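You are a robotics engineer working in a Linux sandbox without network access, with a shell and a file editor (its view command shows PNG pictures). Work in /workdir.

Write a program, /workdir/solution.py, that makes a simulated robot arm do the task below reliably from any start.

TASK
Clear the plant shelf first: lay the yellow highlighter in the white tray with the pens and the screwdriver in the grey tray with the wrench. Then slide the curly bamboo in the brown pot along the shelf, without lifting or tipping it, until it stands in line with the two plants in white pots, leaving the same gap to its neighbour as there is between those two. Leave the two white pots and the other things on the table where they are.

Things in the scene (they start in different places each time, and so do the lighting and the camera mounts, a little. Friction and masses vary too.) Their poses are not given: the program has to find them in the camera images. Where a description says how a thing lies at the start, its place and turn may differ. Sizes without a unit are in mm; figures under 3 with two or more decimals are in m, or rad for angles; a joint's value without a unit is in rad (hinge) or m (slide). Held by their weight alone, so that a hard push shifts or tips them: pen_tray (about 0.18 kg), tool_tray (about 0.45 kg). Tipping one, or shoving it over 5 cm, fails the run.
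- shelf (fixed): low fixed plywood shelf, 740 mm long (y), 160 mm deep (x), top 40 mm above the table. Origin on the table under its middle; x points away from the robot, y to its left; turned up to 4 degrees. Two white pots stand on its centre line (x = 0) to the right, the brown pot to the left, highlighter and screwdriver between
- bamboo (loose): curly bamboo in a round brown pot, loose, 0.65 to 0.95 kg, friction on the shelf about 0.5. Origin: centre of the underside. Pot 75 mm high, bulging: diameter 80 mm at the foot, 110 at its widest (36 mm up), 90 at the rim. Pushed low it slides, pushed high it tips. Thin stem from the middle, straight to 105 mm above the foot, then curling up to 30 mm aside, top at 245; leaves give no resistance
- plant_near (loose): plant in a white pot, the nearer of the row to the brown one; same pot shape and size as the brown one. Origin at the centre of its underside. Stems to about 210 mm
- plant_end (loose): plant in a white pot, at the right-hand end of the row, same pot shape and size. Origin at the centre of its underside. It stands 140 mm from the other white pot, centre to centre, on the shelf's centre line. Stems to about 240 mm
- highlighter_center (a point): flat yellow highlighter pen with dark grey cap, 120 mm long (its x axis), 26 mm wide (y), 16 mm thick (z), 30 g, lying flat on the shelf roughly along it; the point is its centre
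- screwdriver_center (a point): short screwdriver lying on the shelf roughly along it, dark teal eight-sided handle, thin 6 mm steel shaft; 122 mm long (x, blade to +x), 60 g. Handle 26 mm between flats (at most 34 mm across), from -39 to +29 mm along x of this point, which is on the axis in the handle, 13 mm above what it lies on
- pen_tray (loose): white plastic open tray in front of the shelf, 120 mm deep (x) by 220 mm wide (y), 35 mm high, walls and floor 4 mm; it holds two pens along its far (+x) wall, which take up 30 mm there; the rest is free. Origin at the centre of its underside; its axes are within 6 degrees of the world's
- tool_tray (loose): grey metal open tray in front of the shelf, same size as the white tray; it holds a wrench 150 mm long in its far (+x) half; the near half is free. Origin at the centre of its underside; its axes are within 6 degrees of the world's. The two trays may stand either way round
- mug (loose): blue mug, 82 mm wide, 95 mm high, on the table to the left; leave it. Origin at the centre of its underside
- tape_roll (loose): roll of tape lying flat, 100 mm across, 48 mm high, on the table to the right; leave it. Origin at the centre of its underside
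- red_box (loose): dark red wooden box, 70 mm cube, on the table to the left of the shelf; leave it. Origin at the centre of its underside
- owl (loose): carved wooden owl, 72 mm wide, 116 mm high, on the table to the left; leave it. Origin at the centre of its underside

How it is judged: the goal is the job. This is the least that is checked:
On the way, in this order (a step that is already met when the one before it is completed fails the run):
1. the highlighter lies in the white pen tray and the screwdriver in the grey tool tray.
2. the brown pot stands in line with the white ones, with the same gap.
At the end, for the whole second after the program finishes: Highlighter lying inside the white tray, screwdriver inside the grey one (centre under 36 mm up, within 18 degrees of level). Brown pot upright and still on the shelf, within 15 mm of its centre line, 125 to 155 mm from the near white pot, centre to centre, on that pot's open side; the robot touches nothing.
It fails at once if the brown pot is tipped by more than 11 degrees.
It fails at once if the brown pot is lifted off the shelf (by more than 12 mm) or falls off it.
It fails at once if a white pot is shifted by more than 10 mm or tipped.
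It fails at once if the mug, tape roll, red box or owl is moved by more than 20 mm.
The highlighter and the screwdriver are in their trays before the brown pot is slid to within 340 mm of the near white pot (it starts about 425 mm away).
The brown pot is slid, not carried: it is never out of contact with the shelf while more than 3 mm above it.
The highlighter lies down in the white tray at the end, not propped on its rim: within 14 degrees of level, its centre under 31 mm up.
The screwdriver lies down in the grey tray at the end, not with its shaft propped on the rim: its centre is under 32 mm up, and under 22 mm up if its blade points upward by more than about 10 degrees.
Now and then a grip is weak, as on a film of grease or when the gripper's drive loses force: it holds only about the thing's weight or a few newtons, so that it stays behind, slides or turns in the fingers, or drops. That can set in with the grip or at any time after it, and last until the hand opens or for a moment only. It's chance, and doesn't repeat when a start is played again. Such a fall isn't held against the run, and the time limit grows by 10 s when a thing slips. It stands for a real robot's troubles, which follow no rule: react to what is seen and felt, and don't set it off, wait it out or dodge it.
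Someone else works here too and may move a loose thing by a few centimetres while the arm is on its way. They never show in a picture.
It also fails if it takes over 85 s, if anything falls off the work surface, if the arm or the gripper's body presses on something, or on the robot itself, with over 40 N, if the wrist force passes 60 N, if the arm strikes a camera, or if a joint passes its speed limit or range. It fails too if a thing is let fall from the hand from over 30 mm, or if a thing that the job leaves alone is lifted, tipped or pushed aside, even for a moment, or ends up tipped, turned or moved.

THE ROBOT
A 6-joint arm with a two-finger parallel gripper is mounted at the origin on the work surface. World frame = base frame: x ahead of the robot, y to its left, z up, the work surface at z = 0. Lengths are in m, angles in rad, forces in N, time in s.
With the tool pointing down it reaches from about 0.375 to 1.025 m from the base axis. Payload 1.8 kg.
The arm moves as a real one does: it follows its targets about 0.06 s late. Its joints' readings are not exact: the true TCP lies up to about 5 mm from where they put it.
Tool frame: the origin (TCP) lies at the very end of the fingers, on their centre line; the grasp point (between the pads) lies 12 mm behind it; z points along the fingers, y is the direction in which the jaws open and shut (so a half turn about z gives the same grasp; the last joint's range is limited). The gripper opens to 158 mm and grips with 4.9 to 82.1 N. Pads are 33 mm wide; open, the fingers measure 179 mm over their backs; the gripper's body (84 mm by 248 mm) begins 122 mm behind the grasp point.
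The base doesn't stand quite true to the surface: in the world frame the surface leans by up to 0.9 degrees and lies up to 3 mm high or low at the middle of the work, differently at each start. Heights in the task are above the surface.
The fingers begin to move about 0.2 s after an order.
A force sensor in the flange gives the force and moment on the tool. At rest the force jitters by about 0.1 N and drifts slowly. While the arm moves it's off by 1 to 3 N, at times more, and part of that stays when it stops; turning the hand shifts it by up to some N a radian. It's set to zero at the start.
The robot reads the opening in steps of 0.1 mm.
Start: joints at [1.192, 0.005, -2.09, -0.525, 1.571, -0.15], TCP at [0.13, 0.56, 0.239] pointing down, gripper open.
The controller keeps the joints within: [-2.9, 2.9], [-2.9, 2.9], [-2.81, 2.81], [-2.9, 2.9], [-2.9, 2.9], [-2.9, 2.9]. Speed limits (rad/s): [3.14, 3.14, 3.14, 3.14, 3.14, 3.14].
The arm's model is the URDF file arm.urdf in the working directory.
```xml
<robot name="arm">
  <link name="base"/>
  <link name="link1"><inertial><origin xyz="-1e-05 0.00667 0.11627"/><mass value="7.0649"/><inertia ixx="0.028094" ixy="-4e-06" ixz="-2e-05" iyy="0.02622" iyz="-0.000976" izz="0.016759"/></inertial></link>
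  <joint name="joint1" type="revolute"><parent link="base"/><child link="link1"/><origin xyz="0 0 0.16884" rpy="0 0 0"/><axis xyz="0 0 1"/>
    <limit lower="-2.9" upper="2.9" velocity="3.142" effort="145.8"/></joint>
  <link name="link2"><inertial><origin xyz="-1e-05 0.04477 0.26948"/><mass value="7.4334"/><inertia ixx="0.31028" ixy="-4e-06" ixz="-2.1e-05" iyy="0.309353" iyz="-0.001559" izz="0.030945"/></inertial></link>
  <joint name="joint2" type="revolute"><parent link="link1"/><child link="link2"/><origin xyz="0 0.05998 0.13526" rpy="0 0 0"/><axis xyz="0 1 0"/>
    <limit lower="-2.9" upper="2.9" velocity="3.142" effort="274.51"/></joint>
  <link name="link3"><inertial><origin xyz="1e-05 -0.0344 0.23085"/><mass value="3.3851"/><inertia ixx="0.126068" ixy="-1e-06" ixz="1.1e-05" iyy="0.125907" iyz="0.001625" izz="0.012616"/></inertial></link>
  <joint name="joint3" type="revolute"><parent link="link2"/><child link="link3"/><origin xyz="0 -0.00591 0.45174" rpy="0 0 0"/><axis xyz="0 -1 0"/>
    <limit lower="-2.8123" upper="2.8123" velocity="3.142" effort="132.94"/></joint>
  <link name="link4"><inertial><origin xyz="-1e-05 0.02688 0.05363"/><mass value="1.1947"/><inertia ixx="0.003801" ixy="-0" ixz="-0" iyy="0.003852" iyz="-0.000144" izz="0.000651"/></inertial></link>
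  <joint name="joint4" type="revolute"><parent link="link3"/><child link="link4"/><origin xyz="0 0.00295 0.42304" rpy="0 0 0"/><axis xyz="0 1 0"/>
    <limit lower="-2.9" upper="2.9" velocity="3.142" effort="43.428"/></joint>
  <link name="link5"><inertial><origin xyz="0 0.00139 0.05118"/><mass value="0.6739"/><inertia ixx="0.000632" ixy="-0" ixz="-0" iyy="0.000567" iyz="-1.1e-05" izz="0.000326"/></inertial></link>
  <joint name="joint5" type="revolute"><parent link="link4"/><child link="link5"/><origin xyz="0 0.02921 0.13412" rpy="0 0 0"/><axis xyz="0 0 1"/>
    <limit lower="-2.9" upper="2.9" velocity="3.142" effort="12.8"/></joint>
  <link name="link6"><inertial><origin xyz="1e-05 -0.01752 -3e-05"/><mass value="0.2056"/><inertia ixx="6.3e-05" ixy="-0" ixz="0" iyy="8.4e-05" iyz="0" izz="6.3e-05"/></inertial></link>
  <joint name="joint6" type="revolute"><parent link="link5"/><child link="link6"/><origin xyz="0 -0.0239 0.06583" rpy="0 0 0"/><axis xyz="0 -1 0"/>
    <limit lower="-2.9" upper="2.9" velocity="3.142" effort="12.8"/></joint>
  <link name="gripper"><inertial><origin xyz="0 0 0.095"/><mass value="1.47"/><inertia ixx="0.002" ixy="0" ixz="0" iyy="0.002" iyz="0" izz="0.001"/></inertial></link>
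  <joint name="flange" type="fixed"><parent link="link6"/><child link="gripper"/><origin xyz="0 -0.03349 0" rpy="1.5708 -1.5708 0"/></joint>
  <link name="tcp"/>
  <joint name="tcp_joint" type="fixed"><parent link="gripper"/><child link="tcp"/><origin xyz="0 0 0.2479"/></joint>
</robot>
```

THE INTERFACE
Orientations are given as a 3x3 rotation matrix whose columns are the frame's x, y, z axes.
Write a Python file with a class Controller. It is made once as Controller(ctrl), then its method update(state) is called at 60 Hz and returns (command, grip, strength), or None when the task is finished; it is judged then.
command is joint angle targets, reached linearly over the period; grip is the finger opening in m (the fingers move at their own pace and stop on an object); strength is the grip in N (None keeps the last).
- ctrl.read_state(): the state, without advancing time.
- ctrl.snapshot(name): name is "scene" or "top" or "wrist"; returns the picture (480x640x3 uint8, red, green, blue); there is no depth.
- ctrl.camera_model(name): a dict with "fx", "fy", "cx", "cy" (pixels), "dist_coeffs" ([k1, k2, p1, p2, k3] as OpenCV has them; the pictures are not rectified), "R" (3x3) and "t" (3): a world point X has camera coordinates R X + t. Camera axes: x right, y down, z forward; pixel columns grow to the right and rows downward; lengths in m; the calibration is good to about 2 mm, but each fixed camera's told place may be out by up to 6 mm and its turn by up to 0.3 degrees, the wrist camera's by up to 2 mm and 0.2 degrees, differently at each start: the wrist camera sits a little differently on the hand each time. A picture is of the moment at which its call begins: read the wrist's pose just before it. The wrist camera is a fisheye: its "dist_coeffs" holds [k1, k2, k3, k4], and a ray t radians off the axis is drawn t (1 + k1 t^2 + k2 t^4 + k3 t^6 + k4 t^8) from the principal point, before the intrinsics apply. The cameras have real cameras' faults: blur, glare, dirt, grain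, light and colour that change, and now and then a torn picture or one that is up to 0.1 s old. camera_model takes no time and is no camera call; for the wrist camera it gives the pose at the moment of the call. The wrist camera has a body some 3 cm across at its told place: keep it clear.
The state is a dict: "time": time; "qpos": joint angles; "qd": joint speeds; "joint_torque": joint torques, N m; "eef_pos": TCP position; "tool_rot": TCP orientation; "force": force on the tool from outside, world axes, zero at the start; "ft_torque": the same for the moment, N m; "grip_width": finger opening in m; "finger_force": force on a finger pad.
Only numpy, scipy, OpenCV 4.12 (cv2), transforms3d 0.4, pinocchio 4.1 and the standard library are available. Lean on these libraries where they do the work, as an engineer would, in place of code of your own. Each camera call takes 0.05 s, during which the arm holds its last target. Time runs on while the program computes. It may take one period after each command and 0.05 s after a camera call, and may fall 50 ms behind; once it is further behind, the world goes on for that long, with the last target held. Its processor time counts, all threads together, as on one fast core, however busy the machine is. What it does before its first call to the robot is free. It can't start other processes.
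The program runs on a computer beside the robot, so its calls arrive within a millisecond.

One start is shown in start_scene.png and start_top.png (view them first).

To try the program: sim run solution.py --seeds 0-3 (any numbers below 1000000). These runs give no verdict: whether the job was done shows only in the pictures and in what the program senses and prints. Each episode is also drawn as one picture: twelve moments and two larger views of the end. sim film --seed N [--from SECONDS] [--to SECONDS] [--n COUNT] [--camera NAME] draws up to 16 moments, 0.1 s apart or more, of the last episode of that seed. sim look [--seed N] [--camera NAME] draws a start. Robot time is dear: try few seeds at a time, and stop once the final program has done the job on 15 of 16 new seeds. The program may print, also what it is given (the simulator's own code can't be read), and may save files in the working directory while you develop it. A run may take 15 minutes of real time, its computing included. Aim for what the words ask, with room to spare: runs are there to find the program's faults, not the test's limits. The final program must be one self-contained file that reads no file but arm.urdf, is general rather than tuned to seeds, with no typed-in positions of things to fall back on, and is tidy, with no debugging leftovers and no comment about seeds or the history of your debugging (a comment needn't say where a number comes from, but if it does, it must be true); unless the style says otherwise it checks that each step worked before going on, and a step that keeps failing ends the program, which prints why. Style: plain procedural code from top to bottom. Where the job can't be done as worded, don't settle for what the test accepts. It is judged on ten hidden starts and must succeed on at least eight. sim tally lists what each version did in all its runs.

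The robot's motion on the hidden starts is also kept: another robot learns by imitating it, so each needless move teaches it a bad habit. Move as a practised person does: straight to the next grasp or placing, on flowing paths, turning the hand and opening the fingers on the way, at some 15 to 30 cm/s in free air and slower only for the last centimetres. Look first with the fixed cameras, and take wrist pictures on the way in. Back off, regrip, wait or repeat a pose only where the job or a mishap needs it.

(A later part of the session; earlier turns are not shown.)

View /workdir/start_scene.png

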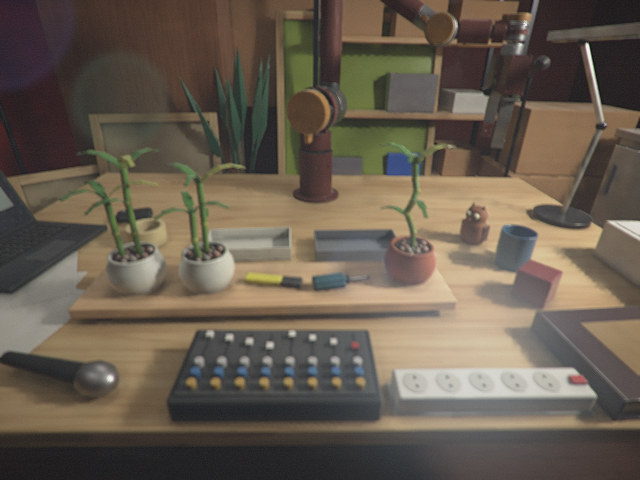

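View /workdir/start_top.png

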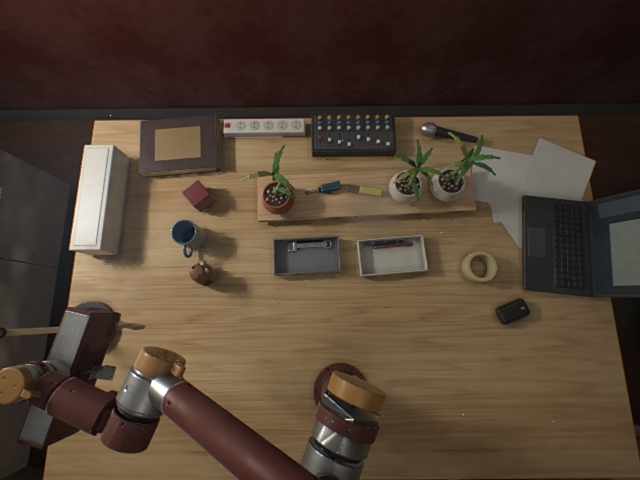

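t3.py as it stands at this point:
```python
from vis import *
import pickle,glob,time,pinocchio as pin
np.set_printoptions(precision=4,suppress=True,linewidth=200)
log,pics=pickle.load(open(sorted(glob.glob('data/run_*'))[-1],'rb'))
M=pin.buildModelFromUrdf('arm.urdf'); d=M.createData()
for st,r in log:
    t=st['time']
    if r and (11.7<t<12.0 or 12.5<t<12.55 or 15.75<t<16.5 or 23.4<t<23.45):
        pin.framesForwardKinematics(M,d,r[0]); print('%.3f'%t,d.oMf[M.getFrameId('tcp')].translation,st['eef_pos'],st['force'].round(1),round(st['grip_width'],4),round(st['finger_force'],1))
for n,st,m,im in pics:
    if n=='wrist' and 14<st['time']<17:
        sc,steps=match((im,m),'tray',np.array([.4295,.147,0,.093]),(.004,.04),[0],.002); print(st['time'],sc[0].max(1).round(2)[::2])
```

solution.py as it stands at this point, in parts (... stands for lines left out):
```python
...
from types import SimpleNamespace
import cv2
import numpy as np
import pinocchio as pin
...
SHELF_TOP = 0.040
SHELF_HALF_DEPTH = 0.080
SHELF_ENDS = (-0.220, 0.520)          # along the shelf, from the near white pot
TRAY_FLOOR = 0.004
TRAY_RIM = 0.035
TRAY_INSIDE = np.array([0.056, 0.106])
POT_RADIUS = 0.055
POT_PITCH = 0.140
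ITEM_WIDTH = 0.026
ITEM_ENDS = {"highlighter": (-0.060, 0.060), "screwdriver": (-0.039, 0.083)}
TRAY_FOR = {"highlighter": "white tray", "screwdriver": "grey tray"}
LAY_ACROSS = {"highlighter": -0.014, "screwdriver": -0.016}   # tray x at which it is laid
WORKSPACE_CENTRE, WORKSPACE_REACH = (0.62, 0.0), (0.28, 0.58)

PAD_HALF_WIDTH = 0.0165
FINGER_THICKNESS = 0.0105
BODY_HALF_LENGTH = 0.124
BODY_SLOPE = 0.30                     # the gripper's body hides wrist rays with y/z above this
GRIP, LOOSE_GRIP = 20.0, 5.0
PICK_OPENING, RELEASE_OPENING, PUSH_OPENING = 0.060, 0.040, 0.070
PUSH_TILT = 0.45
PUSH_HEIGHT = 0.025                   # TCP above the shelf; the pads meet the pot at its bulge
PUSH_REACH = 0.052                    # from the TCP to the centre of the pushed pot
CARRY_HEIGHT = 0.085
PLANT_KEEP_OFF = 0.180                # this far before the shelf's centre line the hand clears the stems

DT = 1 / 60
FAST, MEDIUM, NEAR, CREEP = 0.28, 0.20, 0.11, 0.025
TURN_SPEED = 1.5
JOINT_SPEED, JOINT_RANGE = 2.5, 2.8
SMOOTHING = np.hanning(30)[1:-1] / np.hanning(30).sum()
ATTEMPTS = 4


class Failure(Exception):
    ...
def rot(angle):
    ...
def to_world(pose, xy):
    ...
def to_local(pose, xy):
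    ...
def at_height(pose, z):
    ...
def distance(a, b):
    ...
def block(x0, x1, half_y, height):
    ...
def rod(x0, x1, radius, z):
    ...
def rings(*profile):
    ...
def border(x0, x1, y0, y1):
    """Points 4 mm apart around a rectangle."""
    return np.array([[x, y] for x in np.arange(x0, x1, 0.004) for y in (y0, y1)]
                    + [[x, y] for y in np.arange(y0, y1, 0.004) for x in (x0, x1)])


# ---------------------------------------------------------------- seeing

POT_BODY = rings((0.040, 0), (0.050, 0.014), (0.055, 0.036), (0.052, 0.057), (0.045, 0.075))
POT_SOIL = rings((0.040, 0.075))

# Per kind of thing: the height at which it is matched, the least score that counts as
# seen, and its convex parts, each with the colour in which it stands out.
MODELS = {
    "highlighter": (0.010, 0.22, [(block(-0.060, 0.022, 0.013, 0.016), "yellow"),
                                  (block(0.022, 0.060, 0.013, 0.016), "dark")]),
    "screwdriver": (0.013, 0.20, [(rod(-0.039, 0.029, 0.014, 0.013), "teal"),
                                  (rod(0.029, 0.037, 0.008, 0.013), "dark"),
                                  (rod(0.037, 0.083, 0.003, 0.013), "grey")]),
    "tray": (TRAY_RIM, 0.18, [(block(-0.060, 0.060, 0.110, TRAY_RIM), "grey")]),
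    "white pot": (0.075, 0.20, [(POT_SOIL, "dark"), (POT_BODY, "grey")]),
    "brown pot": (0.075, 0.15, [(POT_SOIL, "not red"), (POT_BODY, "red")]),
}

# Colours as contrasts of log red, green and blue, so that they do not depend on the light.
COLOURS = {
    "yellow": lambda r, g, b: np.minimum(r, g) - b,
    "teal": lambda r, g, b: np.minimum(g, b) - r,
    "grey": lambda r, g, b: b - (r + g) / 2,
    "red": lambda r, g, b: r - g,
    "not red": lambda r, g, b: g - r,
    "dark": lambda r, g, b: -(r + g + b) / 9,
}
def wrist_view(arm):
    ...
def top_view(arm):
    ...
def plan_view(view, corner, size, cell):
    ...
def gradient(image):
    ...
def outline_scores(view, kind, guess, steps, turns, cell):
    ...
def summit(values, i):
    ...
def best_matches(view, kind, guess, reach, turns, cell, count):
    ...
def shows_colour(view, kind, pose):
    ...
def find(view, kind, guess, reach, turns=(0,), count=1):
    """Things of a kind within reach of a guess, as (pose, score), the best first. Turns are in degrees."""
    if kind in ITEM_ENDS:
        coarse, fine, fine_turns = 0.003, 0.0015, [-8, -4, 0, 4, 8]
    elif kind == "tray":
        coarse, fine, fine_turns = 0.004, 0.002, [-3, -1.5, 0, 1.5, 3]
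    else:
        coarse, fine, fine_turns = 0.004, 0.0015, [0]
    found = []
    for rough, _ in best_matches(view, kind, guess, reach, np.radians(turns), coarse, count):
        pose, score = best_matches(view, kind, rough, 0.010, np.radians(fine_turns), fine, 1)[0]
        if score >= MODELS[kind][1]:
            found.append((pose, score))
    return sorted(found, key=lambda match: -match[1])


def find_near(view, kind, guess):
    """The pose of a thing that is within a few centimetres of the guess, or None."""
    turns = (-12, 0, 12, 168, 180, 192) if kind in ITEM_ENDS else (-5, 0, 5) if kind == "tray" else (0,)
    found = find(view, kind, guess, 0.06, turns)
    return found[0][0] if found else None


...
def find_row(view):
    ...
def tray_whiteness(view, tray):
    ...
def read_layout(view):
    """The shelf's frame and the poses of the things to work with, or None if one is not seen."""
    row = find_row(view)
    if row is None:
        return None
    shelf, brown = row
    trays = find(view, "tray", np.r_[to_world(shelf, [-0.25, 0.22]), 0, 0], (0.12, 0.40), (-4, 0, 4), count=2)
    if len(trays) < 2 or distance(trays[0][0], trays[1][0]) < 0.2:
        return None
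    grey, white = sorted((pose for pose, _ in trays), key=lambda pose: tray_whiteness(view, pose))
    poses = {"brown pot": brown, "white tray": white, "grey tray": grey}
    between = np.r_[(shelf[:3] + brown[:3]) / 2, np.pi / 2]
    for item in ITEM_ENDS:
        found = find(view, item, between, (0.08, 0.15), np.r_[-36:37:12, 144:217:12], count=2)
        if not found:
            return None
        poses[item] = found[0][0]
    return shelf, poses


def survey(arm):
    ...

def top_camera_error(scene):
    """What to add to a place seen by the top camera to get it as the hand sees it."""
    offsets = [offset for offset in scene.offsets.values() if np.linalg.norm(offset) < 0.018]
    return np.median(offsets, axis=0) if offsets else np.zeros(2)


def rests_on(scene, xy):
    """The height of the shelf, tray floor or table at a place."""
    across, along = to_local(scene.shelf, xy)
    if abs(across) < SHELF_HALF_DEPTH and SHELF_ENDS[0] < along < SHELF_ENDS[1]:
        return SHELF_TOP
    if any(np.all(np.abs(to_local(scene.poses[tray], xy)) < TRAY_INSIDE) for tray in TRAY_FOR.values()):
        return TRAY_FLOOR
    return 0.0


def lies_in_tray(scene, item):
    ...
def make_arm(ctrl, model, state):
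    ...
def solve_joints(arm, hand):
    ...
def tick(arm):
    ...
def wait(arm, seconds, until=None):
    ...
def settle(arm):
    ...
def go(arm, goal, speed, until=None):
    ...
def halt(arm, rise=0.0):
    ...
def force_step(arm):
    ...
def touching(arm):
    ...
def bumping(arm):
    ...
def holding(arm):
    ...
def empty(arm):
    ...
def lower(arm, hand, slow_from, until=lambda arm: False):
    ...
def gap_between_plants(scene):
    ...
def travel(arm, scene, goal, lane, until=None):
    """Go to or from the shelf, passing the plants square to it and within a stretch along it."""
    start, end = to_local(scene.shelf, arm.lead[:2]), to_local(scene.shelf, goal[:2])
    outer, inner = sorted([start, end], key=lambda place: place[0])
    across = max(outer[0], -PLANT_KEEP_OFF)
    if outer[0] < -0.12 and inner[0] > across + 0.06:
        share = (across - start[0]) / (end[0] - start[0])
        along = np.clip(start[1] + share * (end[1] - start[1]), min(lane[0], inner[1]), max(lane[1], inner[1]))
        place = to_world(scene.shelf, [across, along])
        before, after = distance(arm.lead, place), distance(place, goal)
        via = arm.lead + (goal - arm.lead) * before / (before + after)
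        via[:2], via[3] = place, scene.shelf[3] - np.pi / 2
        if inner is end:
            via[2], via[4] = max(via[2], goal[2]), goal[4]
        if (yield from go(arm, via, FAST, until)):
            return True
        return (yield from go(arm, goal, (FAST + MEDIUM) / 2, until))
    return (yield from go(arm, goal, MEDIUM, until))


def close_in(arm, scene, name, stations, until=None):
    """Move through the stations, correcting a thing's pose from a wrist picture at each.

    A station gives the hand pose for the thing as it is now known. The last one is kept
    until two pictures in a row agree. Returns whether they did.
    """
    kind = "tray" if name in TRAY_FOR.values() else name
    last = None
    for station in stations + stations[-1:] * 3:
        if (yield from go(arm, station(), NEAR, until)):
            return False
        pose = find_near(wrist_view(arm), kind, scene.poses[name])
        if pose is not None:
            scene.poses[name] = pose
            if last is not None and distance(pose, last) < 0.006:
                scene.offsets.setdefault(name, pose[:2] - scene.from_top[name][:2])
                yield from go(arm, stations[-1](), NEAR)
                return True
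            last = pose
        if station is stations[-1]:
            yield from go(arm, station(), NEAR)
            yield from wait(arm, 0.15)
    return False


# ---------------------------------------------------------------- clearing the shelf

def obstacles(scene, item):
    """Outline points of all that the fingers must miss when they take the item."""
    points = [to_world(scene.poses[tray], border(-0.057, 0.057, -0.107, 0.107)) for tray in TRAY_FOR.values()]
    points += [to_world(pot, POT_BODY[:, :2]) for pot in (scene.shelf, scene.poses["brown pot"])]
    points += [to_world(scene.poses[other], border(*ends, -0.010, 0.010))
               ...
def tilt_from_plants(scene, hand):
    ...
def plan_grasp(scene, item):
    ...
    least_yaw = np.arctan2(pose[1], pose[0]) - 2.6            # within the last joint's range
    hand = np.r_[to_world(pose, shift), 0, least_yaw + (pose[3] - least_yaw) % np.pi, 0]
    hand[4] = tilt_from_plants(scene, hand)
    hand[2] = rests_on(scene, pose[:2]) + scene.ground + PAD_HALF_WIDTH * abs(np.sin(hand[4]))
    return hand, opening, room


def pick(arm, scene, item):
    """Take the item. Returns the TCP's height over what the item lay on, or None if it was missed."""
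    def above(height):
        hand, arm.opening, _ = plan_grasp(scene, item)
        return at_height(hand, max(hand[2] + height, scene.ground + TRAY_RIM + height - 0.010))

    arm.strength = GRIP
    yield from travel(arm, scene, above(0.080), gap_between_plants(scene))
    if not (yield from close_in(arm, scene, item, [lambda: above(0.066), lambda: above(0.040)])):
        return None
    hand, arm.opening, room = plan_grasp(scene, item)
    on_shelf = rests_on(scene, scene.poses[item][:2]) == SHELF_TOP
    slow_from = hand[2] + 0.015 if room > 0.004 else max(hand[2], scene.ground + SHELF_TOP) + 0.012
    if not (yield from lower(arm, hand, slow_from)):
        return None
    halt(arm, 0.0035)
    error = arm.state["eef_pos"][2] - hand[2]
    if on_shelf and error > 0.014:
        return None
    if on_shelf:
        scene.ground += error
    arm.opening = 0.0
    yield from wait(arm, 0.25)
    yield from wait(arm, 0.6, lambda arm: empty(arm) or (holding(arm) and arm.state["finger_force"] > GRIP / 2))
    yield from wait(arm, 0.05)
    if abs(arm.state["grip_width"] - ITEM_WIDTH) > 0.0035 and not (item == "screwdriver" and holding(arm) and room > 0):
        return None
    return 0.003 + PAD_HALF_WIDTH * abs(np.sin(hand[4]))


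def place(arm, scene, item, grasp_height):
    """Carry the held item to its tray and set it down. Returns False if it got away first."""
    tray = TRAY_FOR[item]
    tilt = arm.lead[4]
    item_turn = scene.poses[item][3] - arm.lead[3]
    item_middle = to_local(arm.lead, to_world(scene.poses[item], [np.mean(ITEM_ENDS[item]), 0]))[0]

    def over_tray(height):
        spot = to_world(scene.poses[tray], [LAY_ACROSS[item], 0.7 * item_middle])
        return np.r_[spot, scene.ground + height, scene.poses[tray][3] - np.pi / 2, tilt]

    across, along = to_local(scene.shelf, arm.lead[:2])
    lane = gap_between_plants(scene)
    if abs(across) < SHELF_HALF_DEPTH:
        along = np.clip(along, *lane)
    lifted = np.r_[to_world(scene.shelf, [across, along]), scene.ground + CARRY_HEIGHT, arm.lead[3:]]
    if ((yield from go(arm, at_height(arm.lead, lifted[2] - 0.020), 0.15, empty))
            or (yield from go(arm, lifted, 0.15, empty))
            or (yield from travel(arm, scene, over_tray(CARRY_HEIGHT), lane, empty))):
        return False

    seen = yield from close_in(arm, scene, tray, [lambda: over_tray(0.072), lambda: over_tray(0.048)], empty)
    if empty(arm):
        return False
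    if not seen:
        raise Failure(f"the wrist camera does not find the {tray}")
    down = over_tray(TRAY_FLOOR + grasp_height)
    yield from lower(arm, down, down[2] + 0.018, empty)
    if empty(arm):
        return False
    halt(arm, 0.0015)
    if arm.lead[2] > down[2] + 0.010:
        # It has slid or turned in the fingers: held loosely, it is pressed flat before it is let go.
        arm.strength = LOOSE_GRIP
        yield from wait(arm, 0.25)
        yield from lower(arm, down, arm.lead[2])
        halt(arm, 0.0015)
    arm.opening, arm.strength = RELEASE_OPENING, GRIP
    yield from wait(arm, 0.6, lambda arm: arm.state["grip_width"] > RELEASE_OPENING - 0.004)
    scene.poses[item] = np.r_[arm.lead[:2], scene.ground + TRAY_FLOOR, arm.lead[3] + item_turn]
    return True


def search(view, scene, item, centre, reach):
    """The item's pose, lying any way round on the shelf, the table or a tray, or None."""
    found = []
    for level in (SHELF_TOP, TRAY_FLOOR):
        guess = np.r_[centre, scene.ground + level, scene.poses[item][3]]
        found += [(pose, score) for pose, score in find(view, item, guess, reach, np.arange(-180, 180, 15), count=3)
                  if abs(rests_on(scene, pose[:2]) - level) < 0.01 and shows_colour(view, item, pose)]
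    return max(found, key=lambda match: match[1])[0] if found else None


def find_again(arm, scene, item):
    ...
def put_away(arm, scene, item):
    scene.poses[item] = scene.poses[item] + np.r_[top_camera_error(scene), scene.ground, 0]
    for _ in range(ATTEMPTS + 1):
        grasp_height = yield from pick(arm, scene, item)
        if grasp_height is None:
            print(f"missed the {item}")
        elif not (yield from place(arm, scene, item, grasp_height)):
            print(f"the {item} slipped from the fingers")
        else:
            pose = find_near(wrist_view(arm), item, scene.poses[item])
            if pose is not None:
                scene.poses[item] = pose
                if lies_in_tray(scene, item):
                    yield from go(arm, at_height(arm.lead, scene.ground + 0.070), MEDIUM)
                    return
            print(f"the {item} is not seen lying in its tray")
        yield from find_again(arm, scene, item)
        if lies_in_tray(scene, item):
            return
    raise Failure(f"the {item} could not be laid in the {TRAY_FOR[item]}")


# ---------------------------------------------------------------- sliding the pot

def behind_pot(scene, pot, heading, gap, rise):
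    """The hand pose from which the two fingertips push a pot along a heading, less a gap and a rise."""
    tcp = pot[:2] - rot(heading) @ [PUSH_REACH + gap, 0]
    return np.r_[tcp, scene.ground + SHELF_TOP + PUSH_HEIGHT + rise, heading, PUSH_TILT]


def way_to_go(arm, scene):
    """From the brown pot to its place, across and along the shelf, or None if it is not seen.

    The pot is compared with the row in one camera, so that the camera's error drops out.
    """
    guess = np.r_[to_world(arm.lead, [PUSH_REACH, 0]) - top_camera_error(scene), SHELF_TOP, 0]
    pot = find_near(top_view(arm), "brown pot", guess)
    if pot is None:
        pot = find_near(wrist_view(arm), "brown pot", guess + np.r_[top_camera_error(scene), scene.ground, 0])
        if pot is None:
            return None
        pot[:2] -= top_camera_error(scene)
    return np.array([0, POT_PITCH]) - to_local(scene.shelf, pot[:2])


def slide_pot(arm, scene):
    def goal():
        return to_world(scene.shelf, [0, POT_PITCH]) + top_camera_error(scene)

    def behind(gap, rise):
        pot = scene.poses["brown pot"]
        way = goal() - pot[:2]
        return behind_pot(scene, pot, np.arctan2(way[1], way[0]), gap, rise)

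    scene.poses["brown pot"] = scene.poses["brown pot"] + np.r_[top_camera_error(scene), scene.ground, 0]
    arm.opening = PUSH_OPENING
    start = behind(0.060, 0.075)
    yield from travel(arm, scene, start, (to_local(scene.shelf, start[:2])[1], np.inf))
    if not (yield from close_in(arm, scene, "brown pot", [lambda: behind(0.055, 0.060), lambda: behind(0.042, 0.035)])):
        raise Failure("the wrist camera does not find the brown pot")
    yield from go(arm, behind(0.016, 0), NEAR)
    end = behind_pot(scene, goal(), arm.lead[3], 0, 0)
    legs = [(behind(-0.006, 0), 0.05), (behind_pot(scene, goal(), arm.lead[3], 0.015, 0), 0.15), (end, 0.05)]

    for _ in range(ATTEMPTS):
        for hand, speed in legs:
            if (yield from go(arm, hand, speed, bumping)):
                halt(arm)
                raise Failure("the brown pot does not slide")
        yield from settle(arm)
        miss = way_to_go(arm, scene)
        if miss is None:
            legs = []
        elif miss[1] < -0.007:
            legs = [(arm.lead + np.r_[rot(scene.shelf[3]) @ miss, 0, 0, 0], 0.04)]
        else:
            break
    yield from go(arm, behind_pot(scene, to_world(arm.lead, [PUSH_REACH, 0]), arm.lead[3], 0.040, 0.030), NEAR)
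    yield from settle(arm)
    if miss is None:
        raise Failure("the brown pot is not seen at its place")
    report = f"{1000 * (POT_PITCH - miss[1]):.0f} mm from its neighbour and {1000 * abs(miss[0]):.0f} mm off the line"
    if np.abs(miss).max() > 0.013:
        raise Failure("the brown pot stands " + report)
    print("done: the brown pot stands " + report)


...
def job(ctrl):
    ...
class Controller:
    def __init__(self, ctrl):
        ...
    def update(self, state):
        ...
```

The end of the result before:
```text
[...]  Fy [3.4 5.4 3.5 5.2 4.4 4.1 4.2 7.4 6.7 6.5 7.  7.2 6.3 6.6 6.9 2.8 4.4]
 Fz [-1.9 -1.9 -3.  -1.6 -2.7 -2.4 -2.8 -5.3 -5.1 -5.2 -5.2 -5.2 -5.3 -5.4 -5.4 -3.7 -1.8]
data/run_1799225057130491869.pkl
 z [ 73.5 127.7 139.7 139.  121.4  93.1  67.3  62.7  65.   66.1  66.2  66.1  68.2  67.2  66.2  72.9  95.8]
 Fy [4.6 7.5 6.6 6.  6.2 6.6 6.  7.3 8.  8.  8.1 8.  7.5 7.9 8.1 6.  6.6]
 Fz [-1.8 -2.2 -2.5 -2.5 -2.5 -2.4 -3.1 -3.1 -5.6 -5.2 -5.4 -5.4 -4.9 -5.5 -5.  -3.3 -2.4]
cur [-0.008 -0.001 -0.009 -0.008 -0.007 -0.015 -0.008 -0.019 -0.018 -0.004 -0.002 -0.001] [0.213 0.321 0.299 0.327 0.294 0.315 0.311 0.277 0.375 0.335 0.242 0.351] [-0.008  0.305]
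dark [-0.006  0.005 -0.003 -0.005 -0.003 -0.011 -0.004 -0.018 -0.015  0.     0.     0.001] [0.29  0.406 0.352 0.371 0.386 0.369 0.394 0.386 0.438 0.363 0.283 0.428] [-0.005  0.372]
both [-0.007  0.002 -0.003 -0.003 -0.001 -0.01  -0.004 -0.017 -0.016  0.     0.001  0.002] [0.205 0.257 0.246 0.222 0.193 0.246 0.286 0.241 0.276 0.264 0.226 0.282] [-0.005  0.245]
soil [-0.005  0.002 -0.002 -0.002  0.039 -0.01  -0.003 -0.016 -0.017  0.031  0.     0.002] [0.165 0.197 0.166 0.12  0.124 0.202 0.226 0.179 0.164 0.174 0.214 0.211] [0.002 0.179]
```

```bash
cd /workdir; python - <<'E'
s=open('solution.py').read()
def rep(a,b):
    global s
    assert s.count(a)==1,a
    s=s.replace(a,b)
def between(a,b,new):
    global s
    i=s.index(a); j=s.index(b,i); s=s[:i]+new+s[j:]
rep('(POT_SOIL, "not red")','(POT_SOIL, "dark")')
rep('"brown pot": (0.075, 0.15,','"brown pot": (0.075, 0.18,')
rep('''    "not red": lambda r, g, b: g - r,
''','''    "light": lambda r, g, b: (r + g + b) / 9,
''')
rep('''    "tray": (TRAY_RIM, 0.18, [(block(-0.060, 0.060, 0.110, TRAY_RIM), "grey")]),
''','''    "grey tray": (TRAY_RIM, 0.18, [(TRAY_BODY, "grey")]),
    "white tray": (TRAY_RIM, 0.15, [(TRAY_BODY, "grey"), (TRAY_BODY, "light")]),
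''')
rep('POT_SOIL = rings((0.040, 0.075))\n','POT_SOIL = rings((0.040, 0.075))\nTRAY_BODY = block(-0.060, 0.060, 0.110, TRAY_RIM)\n')
rep('elif kind == "tray":','elif kind in TRAYS:')
rep('(-5, 0, 5) if kind == "tray" else','(-5, 0, 5) if kind in TRAYS else')
rep('''    trays = find(view, "tray", np.r_[to_world(shelf, [-0.25, 0.22]), 0, 0], (0.12, 0.40), (-4, 0, 4), count=2)
''','''    before_shelf = np.r_[to_world(shelf, [-0.25, 0.22]), 0, 0]
    # Both trays are colourless against the wood, so the grey tray's model finds both.
    trays = find(view, "grey tray", before_shelf, (0.12, 0.40), (-4, 0, 4), count=2)
''')
s=s.replace('TRAY_FOR.values()','TRAYS')
rep('''"screwdriver": "grey tray"}
''','''"screwdriver": "grey tray"}
TRAYS = tuple(TRAY_FOR.values())
''')
rep('PUSH_HEIGHT = 0.025 ','PUSH_HEIGHT = 0.028 ')
rep('0.11, 0.025','0.11, 0.03')
rep('''def rests_on(''','''def expect(scene, name):
    """Correct a pose from the survey by what the hand has learnt since."""
    scene.poses[name] = scene.from_top[name] + np.r_[top_camera_error(scene), scene.ground, 0]


def rests_on(''')
between('def close_in(','# ---------------------------------------------------------------- clearing','''def close_in(arm, scene, name, station, until=None):
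    """Come to the hand pose that `station` gives for a thing, correcting it with the wrist camera.

    One picture will do if it shows the thing about where it was expected. Otherwise it
    has been moved, or the picture is bad, and two must agree. Returns whether that worked.
    """
    tolerance = 0.009 if scene.offsets else 0.013
    if (yield from go(arm, station(), NEAR, until)):
        return False
    for _ in range(ATTEMPTS + 2):
        expected = scene.poses[name]
        seen = find_near(wrist_view(arm), name, expected)
        if seen is not None:
            scene.poses[name] = seen
            if (yield from go(arm, station(), NEAR, until)):
                return False
            if distance(seen, expected) < tolerance:
                scene.offsets.setdefault(name, seen[:2] - scene.from_top[name][:2])
                return True
            tolerance = 0.006
        yield from wait(arm, 0.2)
    return False


''')
between('def pick(','def search(','''def pick(arm, scene, item):
    """Take the item, with the fingertips just off what it lies on. Returns whether it is held."""
    def above(height):
        hand = plan_grasp(scene, item)[0]
        return at_height(hand, max(hand[2], scene.ground + TRAY_RIM) + height)

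    arm.opening = plan_grasp(scene, item)[1]
    yield from travel(arm, scene, above(0.080), gap_between_plants(scene))
    if not (yield from close_in(arm, scene, item, lambda: above(0.040))):
        return False
    hand, arm.opening, room = plan_grasp(scene, item)
    slow_from = hand[2] + (0.008 if scene.ground else 0.014)
    if room < 0.004:
        slow_from = max(slow_from, scene.ground + SHELF_TOP + 0.008)
    if not (yield from lower(arm, hand, slow_from)):
        return False
    halt(arm, 0.0035)
    if rests_on(scene, hand[:2]) == SHELF_TOP:
        height_error = arm.state["eef_pos"][2] - hand[2]
        if height_error > 0.013:                              # a finger is on the item
            return False
        scene.ground += height_error
    arm.opening = 0.0
    yield from wait(arm, 0.8, lambda arm: arm.state["grip_width"] < ITEM_WIDTH + 0.003)
    yield from wait(arm, 0.08)
    wall_pinched = room < 0 and arm.state["grip_width"] > ITEM_WIDTH + 0.003
    return holding(arm) and not wall_pinched


def place(arm, scene, item):
    """Carry the held item to its tray and set it down. Returns False if it got away first."""
    tray = TRAY_FOR[item]
    tilt = arm.lead[4]
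    item_turn = scene.poses[item][3] - arm.lead[3]
    item_middle = to_local(arm.lead, to_world(scene.poses[item], [np.mean(ITEM_ENDS[item]), 0]))[0]

    def over_tray(height):
        spot = to_world(scene.poses[tray], [LAY_ACROSS[item], 0.7 * item_middle])
        return np.r_[spot, scene.ground + height, scene.poses[tray][3] - np.pi / 2, tilt]

    across, along = to_local(scene.shelf, arm.lead[:2])
    lane = gap_between_plants(scene)
    if abs(across) < SHELF_HALF_DEPTH:
        along = np.clip(along, *lane)
    lifted = np.r_[to_world(scene.shelf, [across, along]), scene.ground + CARRY_HEIGHT, arm.lead[3:]]
    if tray not in scene.offsets:
        expect(scene, tray)
    if ((yield from go(arm, at_height(arm.lead, lifted[2] - 0.020), STEADY, empty))
            or (yield from go(arm, lifted, STEADY, empty))
            or (yield from travel(arm, scene, over_tray(CARRY_HEIGHT + 0.005), lane, empty))):
        return False

    seen = yield from close_in(arm, scene, tray, lambda: over_tray(0.048), empty)
    if empty(arm):
        return False
    if not seen:
        raise Failure(f"the wrist camera does not find the {tray}")
    down = over_tray(TRAY_FLOOR + 0.003 + PAD_HALF_WIDTH * abs(np.sin(tilt)))
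    yield from lower(arm, down, down[2] + 0.010, empty)
    if empty(arm):
        return False
    halt(arm, 0.0015)
    if arm.lead[2] > down[2] + 0.012:
        # It has slid or turned in the fingers: held loosely, it is pressed flat before it is let go.
        arm.strength = LOOSE_GRIP
        yield from wait(arm, 0.25)
        yield from lower(arm, down, arm.lead[2])
        halt(arm, 0.0015)
    arm.opening, arm.strength = RELEASE_OPENING, GRIP
    yield from wait(arm, 0.6, lambda arm: arm.state["grip_width"] > RELEASE_OPENING - 0.004)
    scene.poses[item] = np.r_[arm.lead[:2], scene.ground + TRAY_FLOOR, arm.lead[3] + item_turn]
    return True


''')
rep('FAST, MEDIUM, NEAR, CREEP = 0.28, 0.20, 0.11, 0.03','FAST, MEDIUM, STEADY, NEAR, CREEP = 0.28, 0.22, 0.15, 0.11, 0.03')
rep('go(arm, goal, (FAST + MEDIUM) / 2, until)','go(arm, goal, MEDIUM, until)')
rep('''    scene.poses[item] = scene.poses[item] + np.r_[top_camera_error(scene), scene.ground, 0]
''','''    expect(scene, item)
''')
rep('''        grasp_height = yield from pick(arm, scene, item)
        if grasp_height is None:
''','''        if not (yield from pick(arm, scene, item)):
''')
rep('place(arm, scene, item, grasp_height)):','place(arm, scene, item)):')
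between('def behind_pot(','def way_to_go(','''def push(arm, goal, speed, free_force):
    """Push the pot until the TCP is over a place, following the shelf's lean by feel."""
    legs = int(distance(arm.lead, goal) / 0.025) + 1
    for place_on_way in np.linspace(arm.lead[:2], goal[:2], legs + 1)[1:]:
        rise = np.clip(0.0002 * (arm.forces[:, 2].mean() - free_force[2]), -0.0007, 0.0007)
        hand = np.r_[place_on_way, arm.lead[2] + rise, arm.lead[3:]]
        if (yield from go(arm, hand, speed, lambda arm: np.linalg.norm(arm.forces[-1] - free_force) > 25)):
            halt(arm)
            raise Failure("the brown pot does not slide")


''')
between('def slide_pot(','    if miss is None:\n        raise','''def slide_pot(arm, scene):
    """Push the pot at its bulge with both fingertips, the hand leaning back from the stem."""
    def goal():
        return to_world(scene.shelf, [0, POT_PITCH]) + top_camera_error(scene)

    def behind(gap, rise):
        pot = scene.poses["brown pot"][:2]
        way = (goal() - pot) / distance(goal(), pot)
        return np.r_[pot - (PUSH_REACH + gap) * way, scene.ground + SHELF_TOP + PUSH_HEIGHT + rise,
                     np.arctan2(way[1], way[0]), PUSH_TILT]

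    expect(scene, "brown pot")
    arm.opening = PUSH_OPENING
    start = behind(0.060, 0.075)
    yield from travel(arm, scene, start, (to_local(scene.shelf, start[:2])[1], np.inf))
    if not (yield from close_in(arm, scene, "brown pot", lambda: behind(0.046, 0.035))):
        raise Failure("the wrist camera does not find the brown pot")
    yield from go(arm, behind(0.018, 0.004), NEAR)
    yield from go(arm, behind(0, 0.001), 0.06)
    free_force = arm.forces.mean(axis=0)
    way = rot(arm.lead[3])[:, 0]
    yield from push(arm, behind(-0.008, 0), 0.06, free_force)
    yield from push(arm, goal() - (PUSH_REACH + 0.012) * way, STEADY, free_force)
    yield from push(arm, goal() - PUSH_REACH * way, 0.06, free_force)

    for _ in range(ATTEMPTS):
        yield from settle(arm)
        miss = way_to_go(arm, scene)
        if miss is not None:
            if miss[1] > -0.007:
                break
            yield from push(arm, arm.lead[:2] + rot(scene.shelf[3]) @ miss, 0.04, free_force)
    yield from go(arm, arm.lead + np.r_[-0.015 * way, 0, 0, 0], NEAR)
    yield from go(arm, arm.lead + np.r_[-0.025 * way, 0.030, 0, 0], STEADY)
    yield from settle(arm)
''')
open('solution.py','w').write(s)
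E
cat > t8.py <<'E'
import solution as S, numpy as np, pickle, glob
from types import SimpleNamespace as NS
np.set_printoptions(precision=3,suppress=True,linewidth=220)
for f in sorted(glob.glob('data/run_*')):
    log,pics=pickle.load(open(f,'rb'))
    v=NS(image=pics[0][3],camera=pics[0][2],wrist=False); sh,P=S.read_layout(v)
    for n,st,m,im in pics:
        for k in S.TRAYS:
            if n=='wrist' and S.distance(st['eef_pos'],P[k])<.05 and st['eef_pos'][2]>.04:
                v=NS(image=im,camera=m,wrist=True); o=[]
                for kk in S.TRAYS:
                    p=S.find_near(v,kk,P[k]+[0,0,.003,0])
                    if p is None: o.append(None); continue
                    sc=S.outline_scores(v,kk,p,np.array([2,15]),[0],.004)[0].max(1)
                    o.append('%s pk %.2f margin %.2f'%((p-P[k])[[0,1,3]],sc[15],sc[15]-max(sc[:12].max(),sc[19:].max())))
                print(k,round(st['time'],1),*o,sep=' | ')
E
python t8.py
```

```text
white tray | 7.1 | [-0.002 -0.     0.008] pk 0.28 margin 0.10 | [-0.002 -0.     0.007] pk 0.43 margin 0.09
white tray | 7.3 | [-0.004 -0.     0.007] pk 0.26 margin 0.09 | [-0.004 -0.     0.006] pk 0.40 margin 0.09
grey tray | 14.4 | [ 0.047  0.006 -0.035] pk 0.15 margin 0.03 | [-0.004  0.002  0.005] pk 0.40 margin 0.12
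grey tray | 14.7 | None | [-0.006  0.001  0.009] pk 0.41 margin 0.11
grey tray | 6.9 | None | [0.    0.004 0.006] pk 0.49 margin 0.05
grey tray | 7.2 | None | [ 0.001  0.004 -0.007] pk 0.45 margin 0.10
white tray | 14.2 | [ 0.001  0.005 -0.008] pk 0.21 margin 0.06 | [ 0.001  0.005 -0.008] pk 0.33 margin 0.08
white tray | 14.4 | [ 0.002  0.006 -0.013] pk 0.28 margin 0.06 | [ 0.001  0.006 -0.014] pk 0.42 margin 0.09
white tray | 6.8 | [-0.002  0.002  0.004] pk 0.28 margin 0.08 | [-0.002 -0.    -0.002] pk 0.43 margin 0.05
white tray | 7.1 | [-0.002  0.003  0.004] pk 0.23 margin 0.04 | [-0.002 -0.037 -0.002] pk 0.36 margin 0.02
white tray | 7.6 | [-0.003  0.001  0.001] pk 0.24 margin 0.08 | [-0.003  0.001  0.004] pk 0.38 margin 0.06
white tray | 8.2 | [-0.001  0.002 -0.006] pk 0.25 margin 0.08 | [-0.003  0.002  0.002] pk 0.39 margin 0.05
grey tray | 15.0 | None | [-0.004  0.004 -0.004] pk 0.33 margin 0.05
grey tray | 15.3 | [-0.006  0.005 -0.003] pk 0.15 margin 0.05 | [-0.006  0.005 -0.012] pk 0.41 margin 0.05
grey tray | 7.0 | [-0.002 -0.014  0.032] pk 0.22 margin 0.11 | [-0.002 -0.016  0.029] pk 0.57 margin 0.16
grey tray | 7.4 | [ 0.005 -0.004  0.014] pk 0.23 margin 0.08 | [ 0.005 -0.004  0.009] pk 0.48 margin 0.12
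grey tray | 7.7 | [ 0.005 -0.004  0.017] pk 0.18 margin 0.06 | [ 0.004 -0.004  0.013] pk 0.44 margin 0.12
white tray | 14.6 | [-0.001 -0.001  0.035] pk 0.25 margin 0.11 | [-0.002 -0.002  0.052] pk 0.37 margin 0.11
white tray | 14.9 | [ 0.003 -0.001  0.011] pk 0.28 margin 0.09 | [ 0.003 -0.001  0.001] pk 0.44 margin 0.10
white tray | 7.2 | [-0.001 -0.012  0.019] pk 0.33 margin 0.13 | [-0.003 -0.013  0.019] pk 0.48 margin 0.15
white tray | 7.5 | [ 0.007 -0.009 -0.01 ] pk 0.34 margin 0.08 | [ 0.007 -0.009 -0.007] pk 0.48 margin 0.11
white tray | 7.8 | [ 0.01  -0.007  0.01 ] pk 0.30 margin 0.08 | [ 0.01  -0.007  0.008] pk 0.44 margin 0.11
grey tray | 15.2 | [ 0.01  -0.004  0.003] pk 0.18 margin 0.01 | [ 0.009 -0.003  0.006] pk 0.45 margin 0.11
grey tray | 15.5 | [ 0.009 -0.002 -0.007] pk 0.19 margin 0.02 | [ 0.007 -0.    -0.004] pk 0.45 margin 0.12
```

```bash
cd /workdir; sed -i 's/"white tray": (TRAY_RIM, 0.15/"white tray": (TRAY_RIM, 0.12/' solution.py; cat solution.py rec_tail.py > rec.py; sim run rec.py --seeds 5-10 | grep -v drawn
```

```text
seed 5: ran (23.47 s, 0.23 s of it while the program computed)
  peaks (forces smoothed over 0.04 s; joint_speed as a share of its limit): {'wrist_N': 12.38, 'joint_speed': 0.34}
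  printed:
      3.67 W screwdriver [0.6485 0.0505 0.04   1.2883] 0.5461726 [0.0036 0.0024]
      4.69 halt z 0.0424 [-17.5   0.6  30.9]
      7.12 W grey tray [ 0.4397 -0.1797  0.0024 -0.0017] 0.42132798 [ 0.0013 -0.0036]
      8.31 halt z 0.0042 [-3.1  2.7  6.8]
      8.57 W screwdriver [ 0.4228 -0.1983  0.0064  1.5529] 0.3323376 [-0.0008 -0.0032]
      10.57 W highlighter [ 0.6376 -0.0684  0.0424  1.2909] 0.54444635 [0.0009 0.    ]
      11.56 halt z 0.0409 [-10.2   1.8  18. ]
      13.79 W white tray [0.4295 0.1358 0.0009 0.0739] 0.34659758 [-0.0014  0.002 ]
      14.81 halt z 0.0083 [-3.5 -1.1 11.9]
      15.07 W highlighter [0.416  0.1357 0.0049 1.6451] 0.48173434 [0.0004 0.0009]
      17.43 W brown pot [0.6495 0.225  0.0409 0.    ] 0.5491499 [-0.0033  0.    ]
      20.99 T brown pot [ 0.639  -0.0846  0.04    0.    ] 0.36664325 [-0.0015 -0.0024]
    done: the brown pot stands 138 mm from its neighbour and 1 mm off the line
    REC data/run_1799225213158677039.pkl
seed 6: ran (22.77 s, 0.23 s of it while the program computed)
  peaks (forces smoothed over 0.04 s; joint_speed as a share of its limit): {'wrist_N': 12.6, 'joint_speed': 0.33}
  printed:
      3.86 W highlighter [ 0.6095 -0.0989  0.04    1.5012] 0.4153085 [0.0058 0.0029]
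      4.86 halt z 0.0439 [-7.5  2.6 21.3]
      6.89 W white tray [ 0.4343 -0.1854  0.0039 -0.0753] 0.31094077 [-0.0041 -0.0027]
      8.01 halt z 0.0091 [ 0.1 -0.8  8. ]
      8.28 W highlighter [ 0.4211 -0.185   0.0079  1.4584] 0.42840958 [ 0.0007 -0.0006]
      10.38 W screwdriver [0.6446 0.0187 0.0439 1.5618] 0.4975069 [0.0003 0.0036]
      11.32 halt z 0.0439 [-15.3   1.9  35.6]
      13.46 W grey tray [ 0.4347  0.1321  0.0039 -0.0202] 0.41641027 [-0.0004  0.0001]
      14.47 halt z 0.0114 [-0.7 -0.6  9.4]
      14.74 W screwdriver [0.4188 0.1147 0.0079 1.5438] 0.3142755 [ 0.0004 -0.0023]
      16.94 W brown pot [0.6205 0.198  0.0439 0.    ] 0.4760906 [-0.0012  0.0007]
      20.29 T brown pot [ 0.6306 -0.1057  0.04    0.    ] 0.39587462 [-0.0005 -0.0004]
    done: the brown pot stands 140 mm from its neighbour and 0 mm off the line
    REC data/run_1799225215016639448.pkl
seed 7: ran (23.11 s, 0.23 s of it while the program computed)
  peaks (forces smoothed over 0.04 s; joint_speed as a share of its limit): {'wrist_N': 10.9, 'joint_speed': 0.31}
  printed:
      3.61 W screwdriver [0.6223 0.0612 0.04   1.2516] 0.46495304 [0.0007 0.0054]
      4.53 halt z 0.0460 [-8.9  0.1 15.2]
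      6.91 W grey tray [ 0.4361 -0.1658  0.006  -0.105 ] 0.42635432 [ 0.0002 -0.0039]
      8.12 halt z 0.0066 [-2.7  2.8  5.9]
      8.39 W screwdriver [ 0.4195 -0.1809  0.01    1.4595] 0.2998566 [ 0.0009 -0.0015]
      10.61 W highlighter [ 0.6692 -0.0597  0.046   1.8308] 0.48942298 [ 0.0005 -0.0007]
      11.56 halt z 0.0466 [-2.6  0.1  4.5]
      13.82 W white tray [0.4354 0.1282 0.005  0.0303] 0.31868893 [-0.0003  0.002 ]
      14.88 halt z 0.0118 [-1.5 -0.9  5.9]
      15.14 W highlighter [0.423  0.1276 0.009  1.5882] 0.50056976 [ 0.0016 -0.0001]
      17.41 W brown pot [0.6376 0.2127 0.045  0.    ] 0.5062746 [-0.0004 -0.0016]
      20.62 T brown pot [ 0.6371 -0.0593  0.04    0.    ] 0.41064364 [-0.0007 -0.0019]
    done: the brown pot stands 138 mm from its neighbour and 1 mm off the line
    REC data/run_1799225212889567017.pkl
seed 8: ran (22.66 s, 0.23 s of it while the program computed)
  peaks (forces smoothed over 0.04 s; joint_speed as a share of its limit): {'wrist_N': 16.52, 'joint_speed': 0.33}
  printed:
      3.59 W highlighter [0.6428 0.1895 0.04   1.6857] 0.38586438 [0.0056 0.0076]
      4.69 halt z 0.0419 [-14.5  -2.4  26.2]
      7.16 W white tray [ 0.4257 -0.0568  0.0019  0.0199] 0.2973212 [-0.0027 -0.0022]
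      8.22 halt z 0.0079 [-7.2  3.  17.6]
      8.49 W highlighter [ 0.4128 -0.0565  0.0059  1.5666] 0.4420377 [0.0011 0.0006]
      10.32 W screwdriver [0.6053 0.047  0.0419 1.4699] 0.53275114 [0.0003 0.    ]
      11.26 halt z 0.0420 [-21.9   1.8  39.3]
      13.26 W grey tray [ 0.4165  0.2044  0.002  -0.094 ] 0.39910337 [-0.0022  0.0049]
      14.34 halt z 0.0077 [-1.3 -0.2  4.8]
      14.61 W screwdriver [0.4005 0.1898 0.006  1.4937] 0.31782463 [ 0.0014 -0.0008]
      16.96 W brown pot [0.5988 0.324  0.042  0.    ] 0.52652353 [-0.0023  0.0019]
      20.18 T brown pot [0.62   0.0374 0.04   0.    ] 0.42895192 [ 0.0005 -0.001 ]
    done: the brown pot stands 139 mm from its neighbour and 0 mm off the line
    REC data/run_1799225213506043328.pkl
seed 9: ran (22.76 s, 0.23 s of it while the program computed)
  peaks (forces smoothed over 0.04 s; joint_speed as a share of its limit): {'wrist_N': 11.92, 'joint_speed': 0.32}
  printed:
      3.91 W highlighter [ 0.6409 -0.0761  0.04    1.7194] 0.32804266 [-0.002  0.001]
      4.94 halt z 0.0415 [-14.5   5.2  30.9]
      6.97 W white tray [ 0.4289 -0.1514  0.0015 -0.0294] 0.30735517 [-0.0032 -0.0041]
      8.03 halt z 0.0086 [-3.9  3.2 12.8]
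      8.29 W highlighter [ 0.4133 -0.1531  0.0055  1.536 ] 0.45336798 [-0.0015 -0.0021]
      10.29 W screwdriver [0.6316 0.0406 0.0415 1.7687] 0.3914497 [0.0012 0.001 ]
      11.24 halt z 0.0410 [-7.3  1.4 20.3]
      13.34 W grey tray [ 0.4371  0.1448  0.001  -0.0724] 0.3915002 [-0.0038  0.0006]
      14.39 halt z 0.0076 [-4.6 -0.3 14.6]
      14.66 W screwdriver [0.4205 0.1297 0.005  1.488 ] 0.26790679 [ 0.0004 -0.0009]
      16.91 W brown pot [0.6307 0.2108 0.041  0.    ] 0.45929044 [-0.0027  0.0019]
      20.27 T brown pot [ 0.6399 -0.0933  0.04    0.    ] 0.40724233 [-0.0027 -0.0014]
    done: the brown pot stands 139 mm from its neighbour and 3 mm off the line
    REC data/run_1799225234276370424.pkl
seed 10: ran (23.8 s, 0.22 s of it while the program computed)
  peaks (forces smoothed over 0.04 s; joint_speed as a share of its limit): {'wrist_N': 20.35, 'joint_speed': 0.36}
  printed:
      3.47 W screwdriver [0.5886 0.0956 0.04   1.806 ] 0.5726022 [0.0048 0.0026]
      4.45 halt z 0.0439 [-8.7 -1.1 21.8]
      7.33 W grey tray [ 0.3582 -0.2411  0.0039  0.0745] 0.4472072 [ 0.0002 -0.0064]
      8.43 halt z 0.0092 [-3.7  6.  16.3]
      8.70 W screwdriver [ 0.3443 -0.2597  0.0079  1.6388] 0.32428727 [ 0.0009 -0.002 ]
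      10.98 W highlighter [ 0.5746 -0.0248  0.0439  1.7776] 0.56089026 [0.0003 0.0015]
      11.95 halt z 0.0433 [-14.    3.   29.7]
      14.20 W white tray [ 0.3804  0.1923  0.0033 -0.0282] 0.30803832 [-0.0018  0.0005]
      15.18 halt z 0.0116 [-4.8 -2.1 15.3]
      15.45 W highlighter [0.3691 0.1934 0.0073 1.5363] 0.5078659 [0.0027 0.0007]
      17.75 W brown pot [0.6091 0.259  0.0433 0.    ] 0.5612781 [-0.003   0.0006]
      21.32 T brown pot [ 0.594  -0.0505  0.04    0.    ] 0.42818016 [0.0037 0.0005]
    done: the brown pot stands 141 mm from its neighbour and 4 mm off the line
    REC data/run_1799225233872401475.pkl
6 run
```

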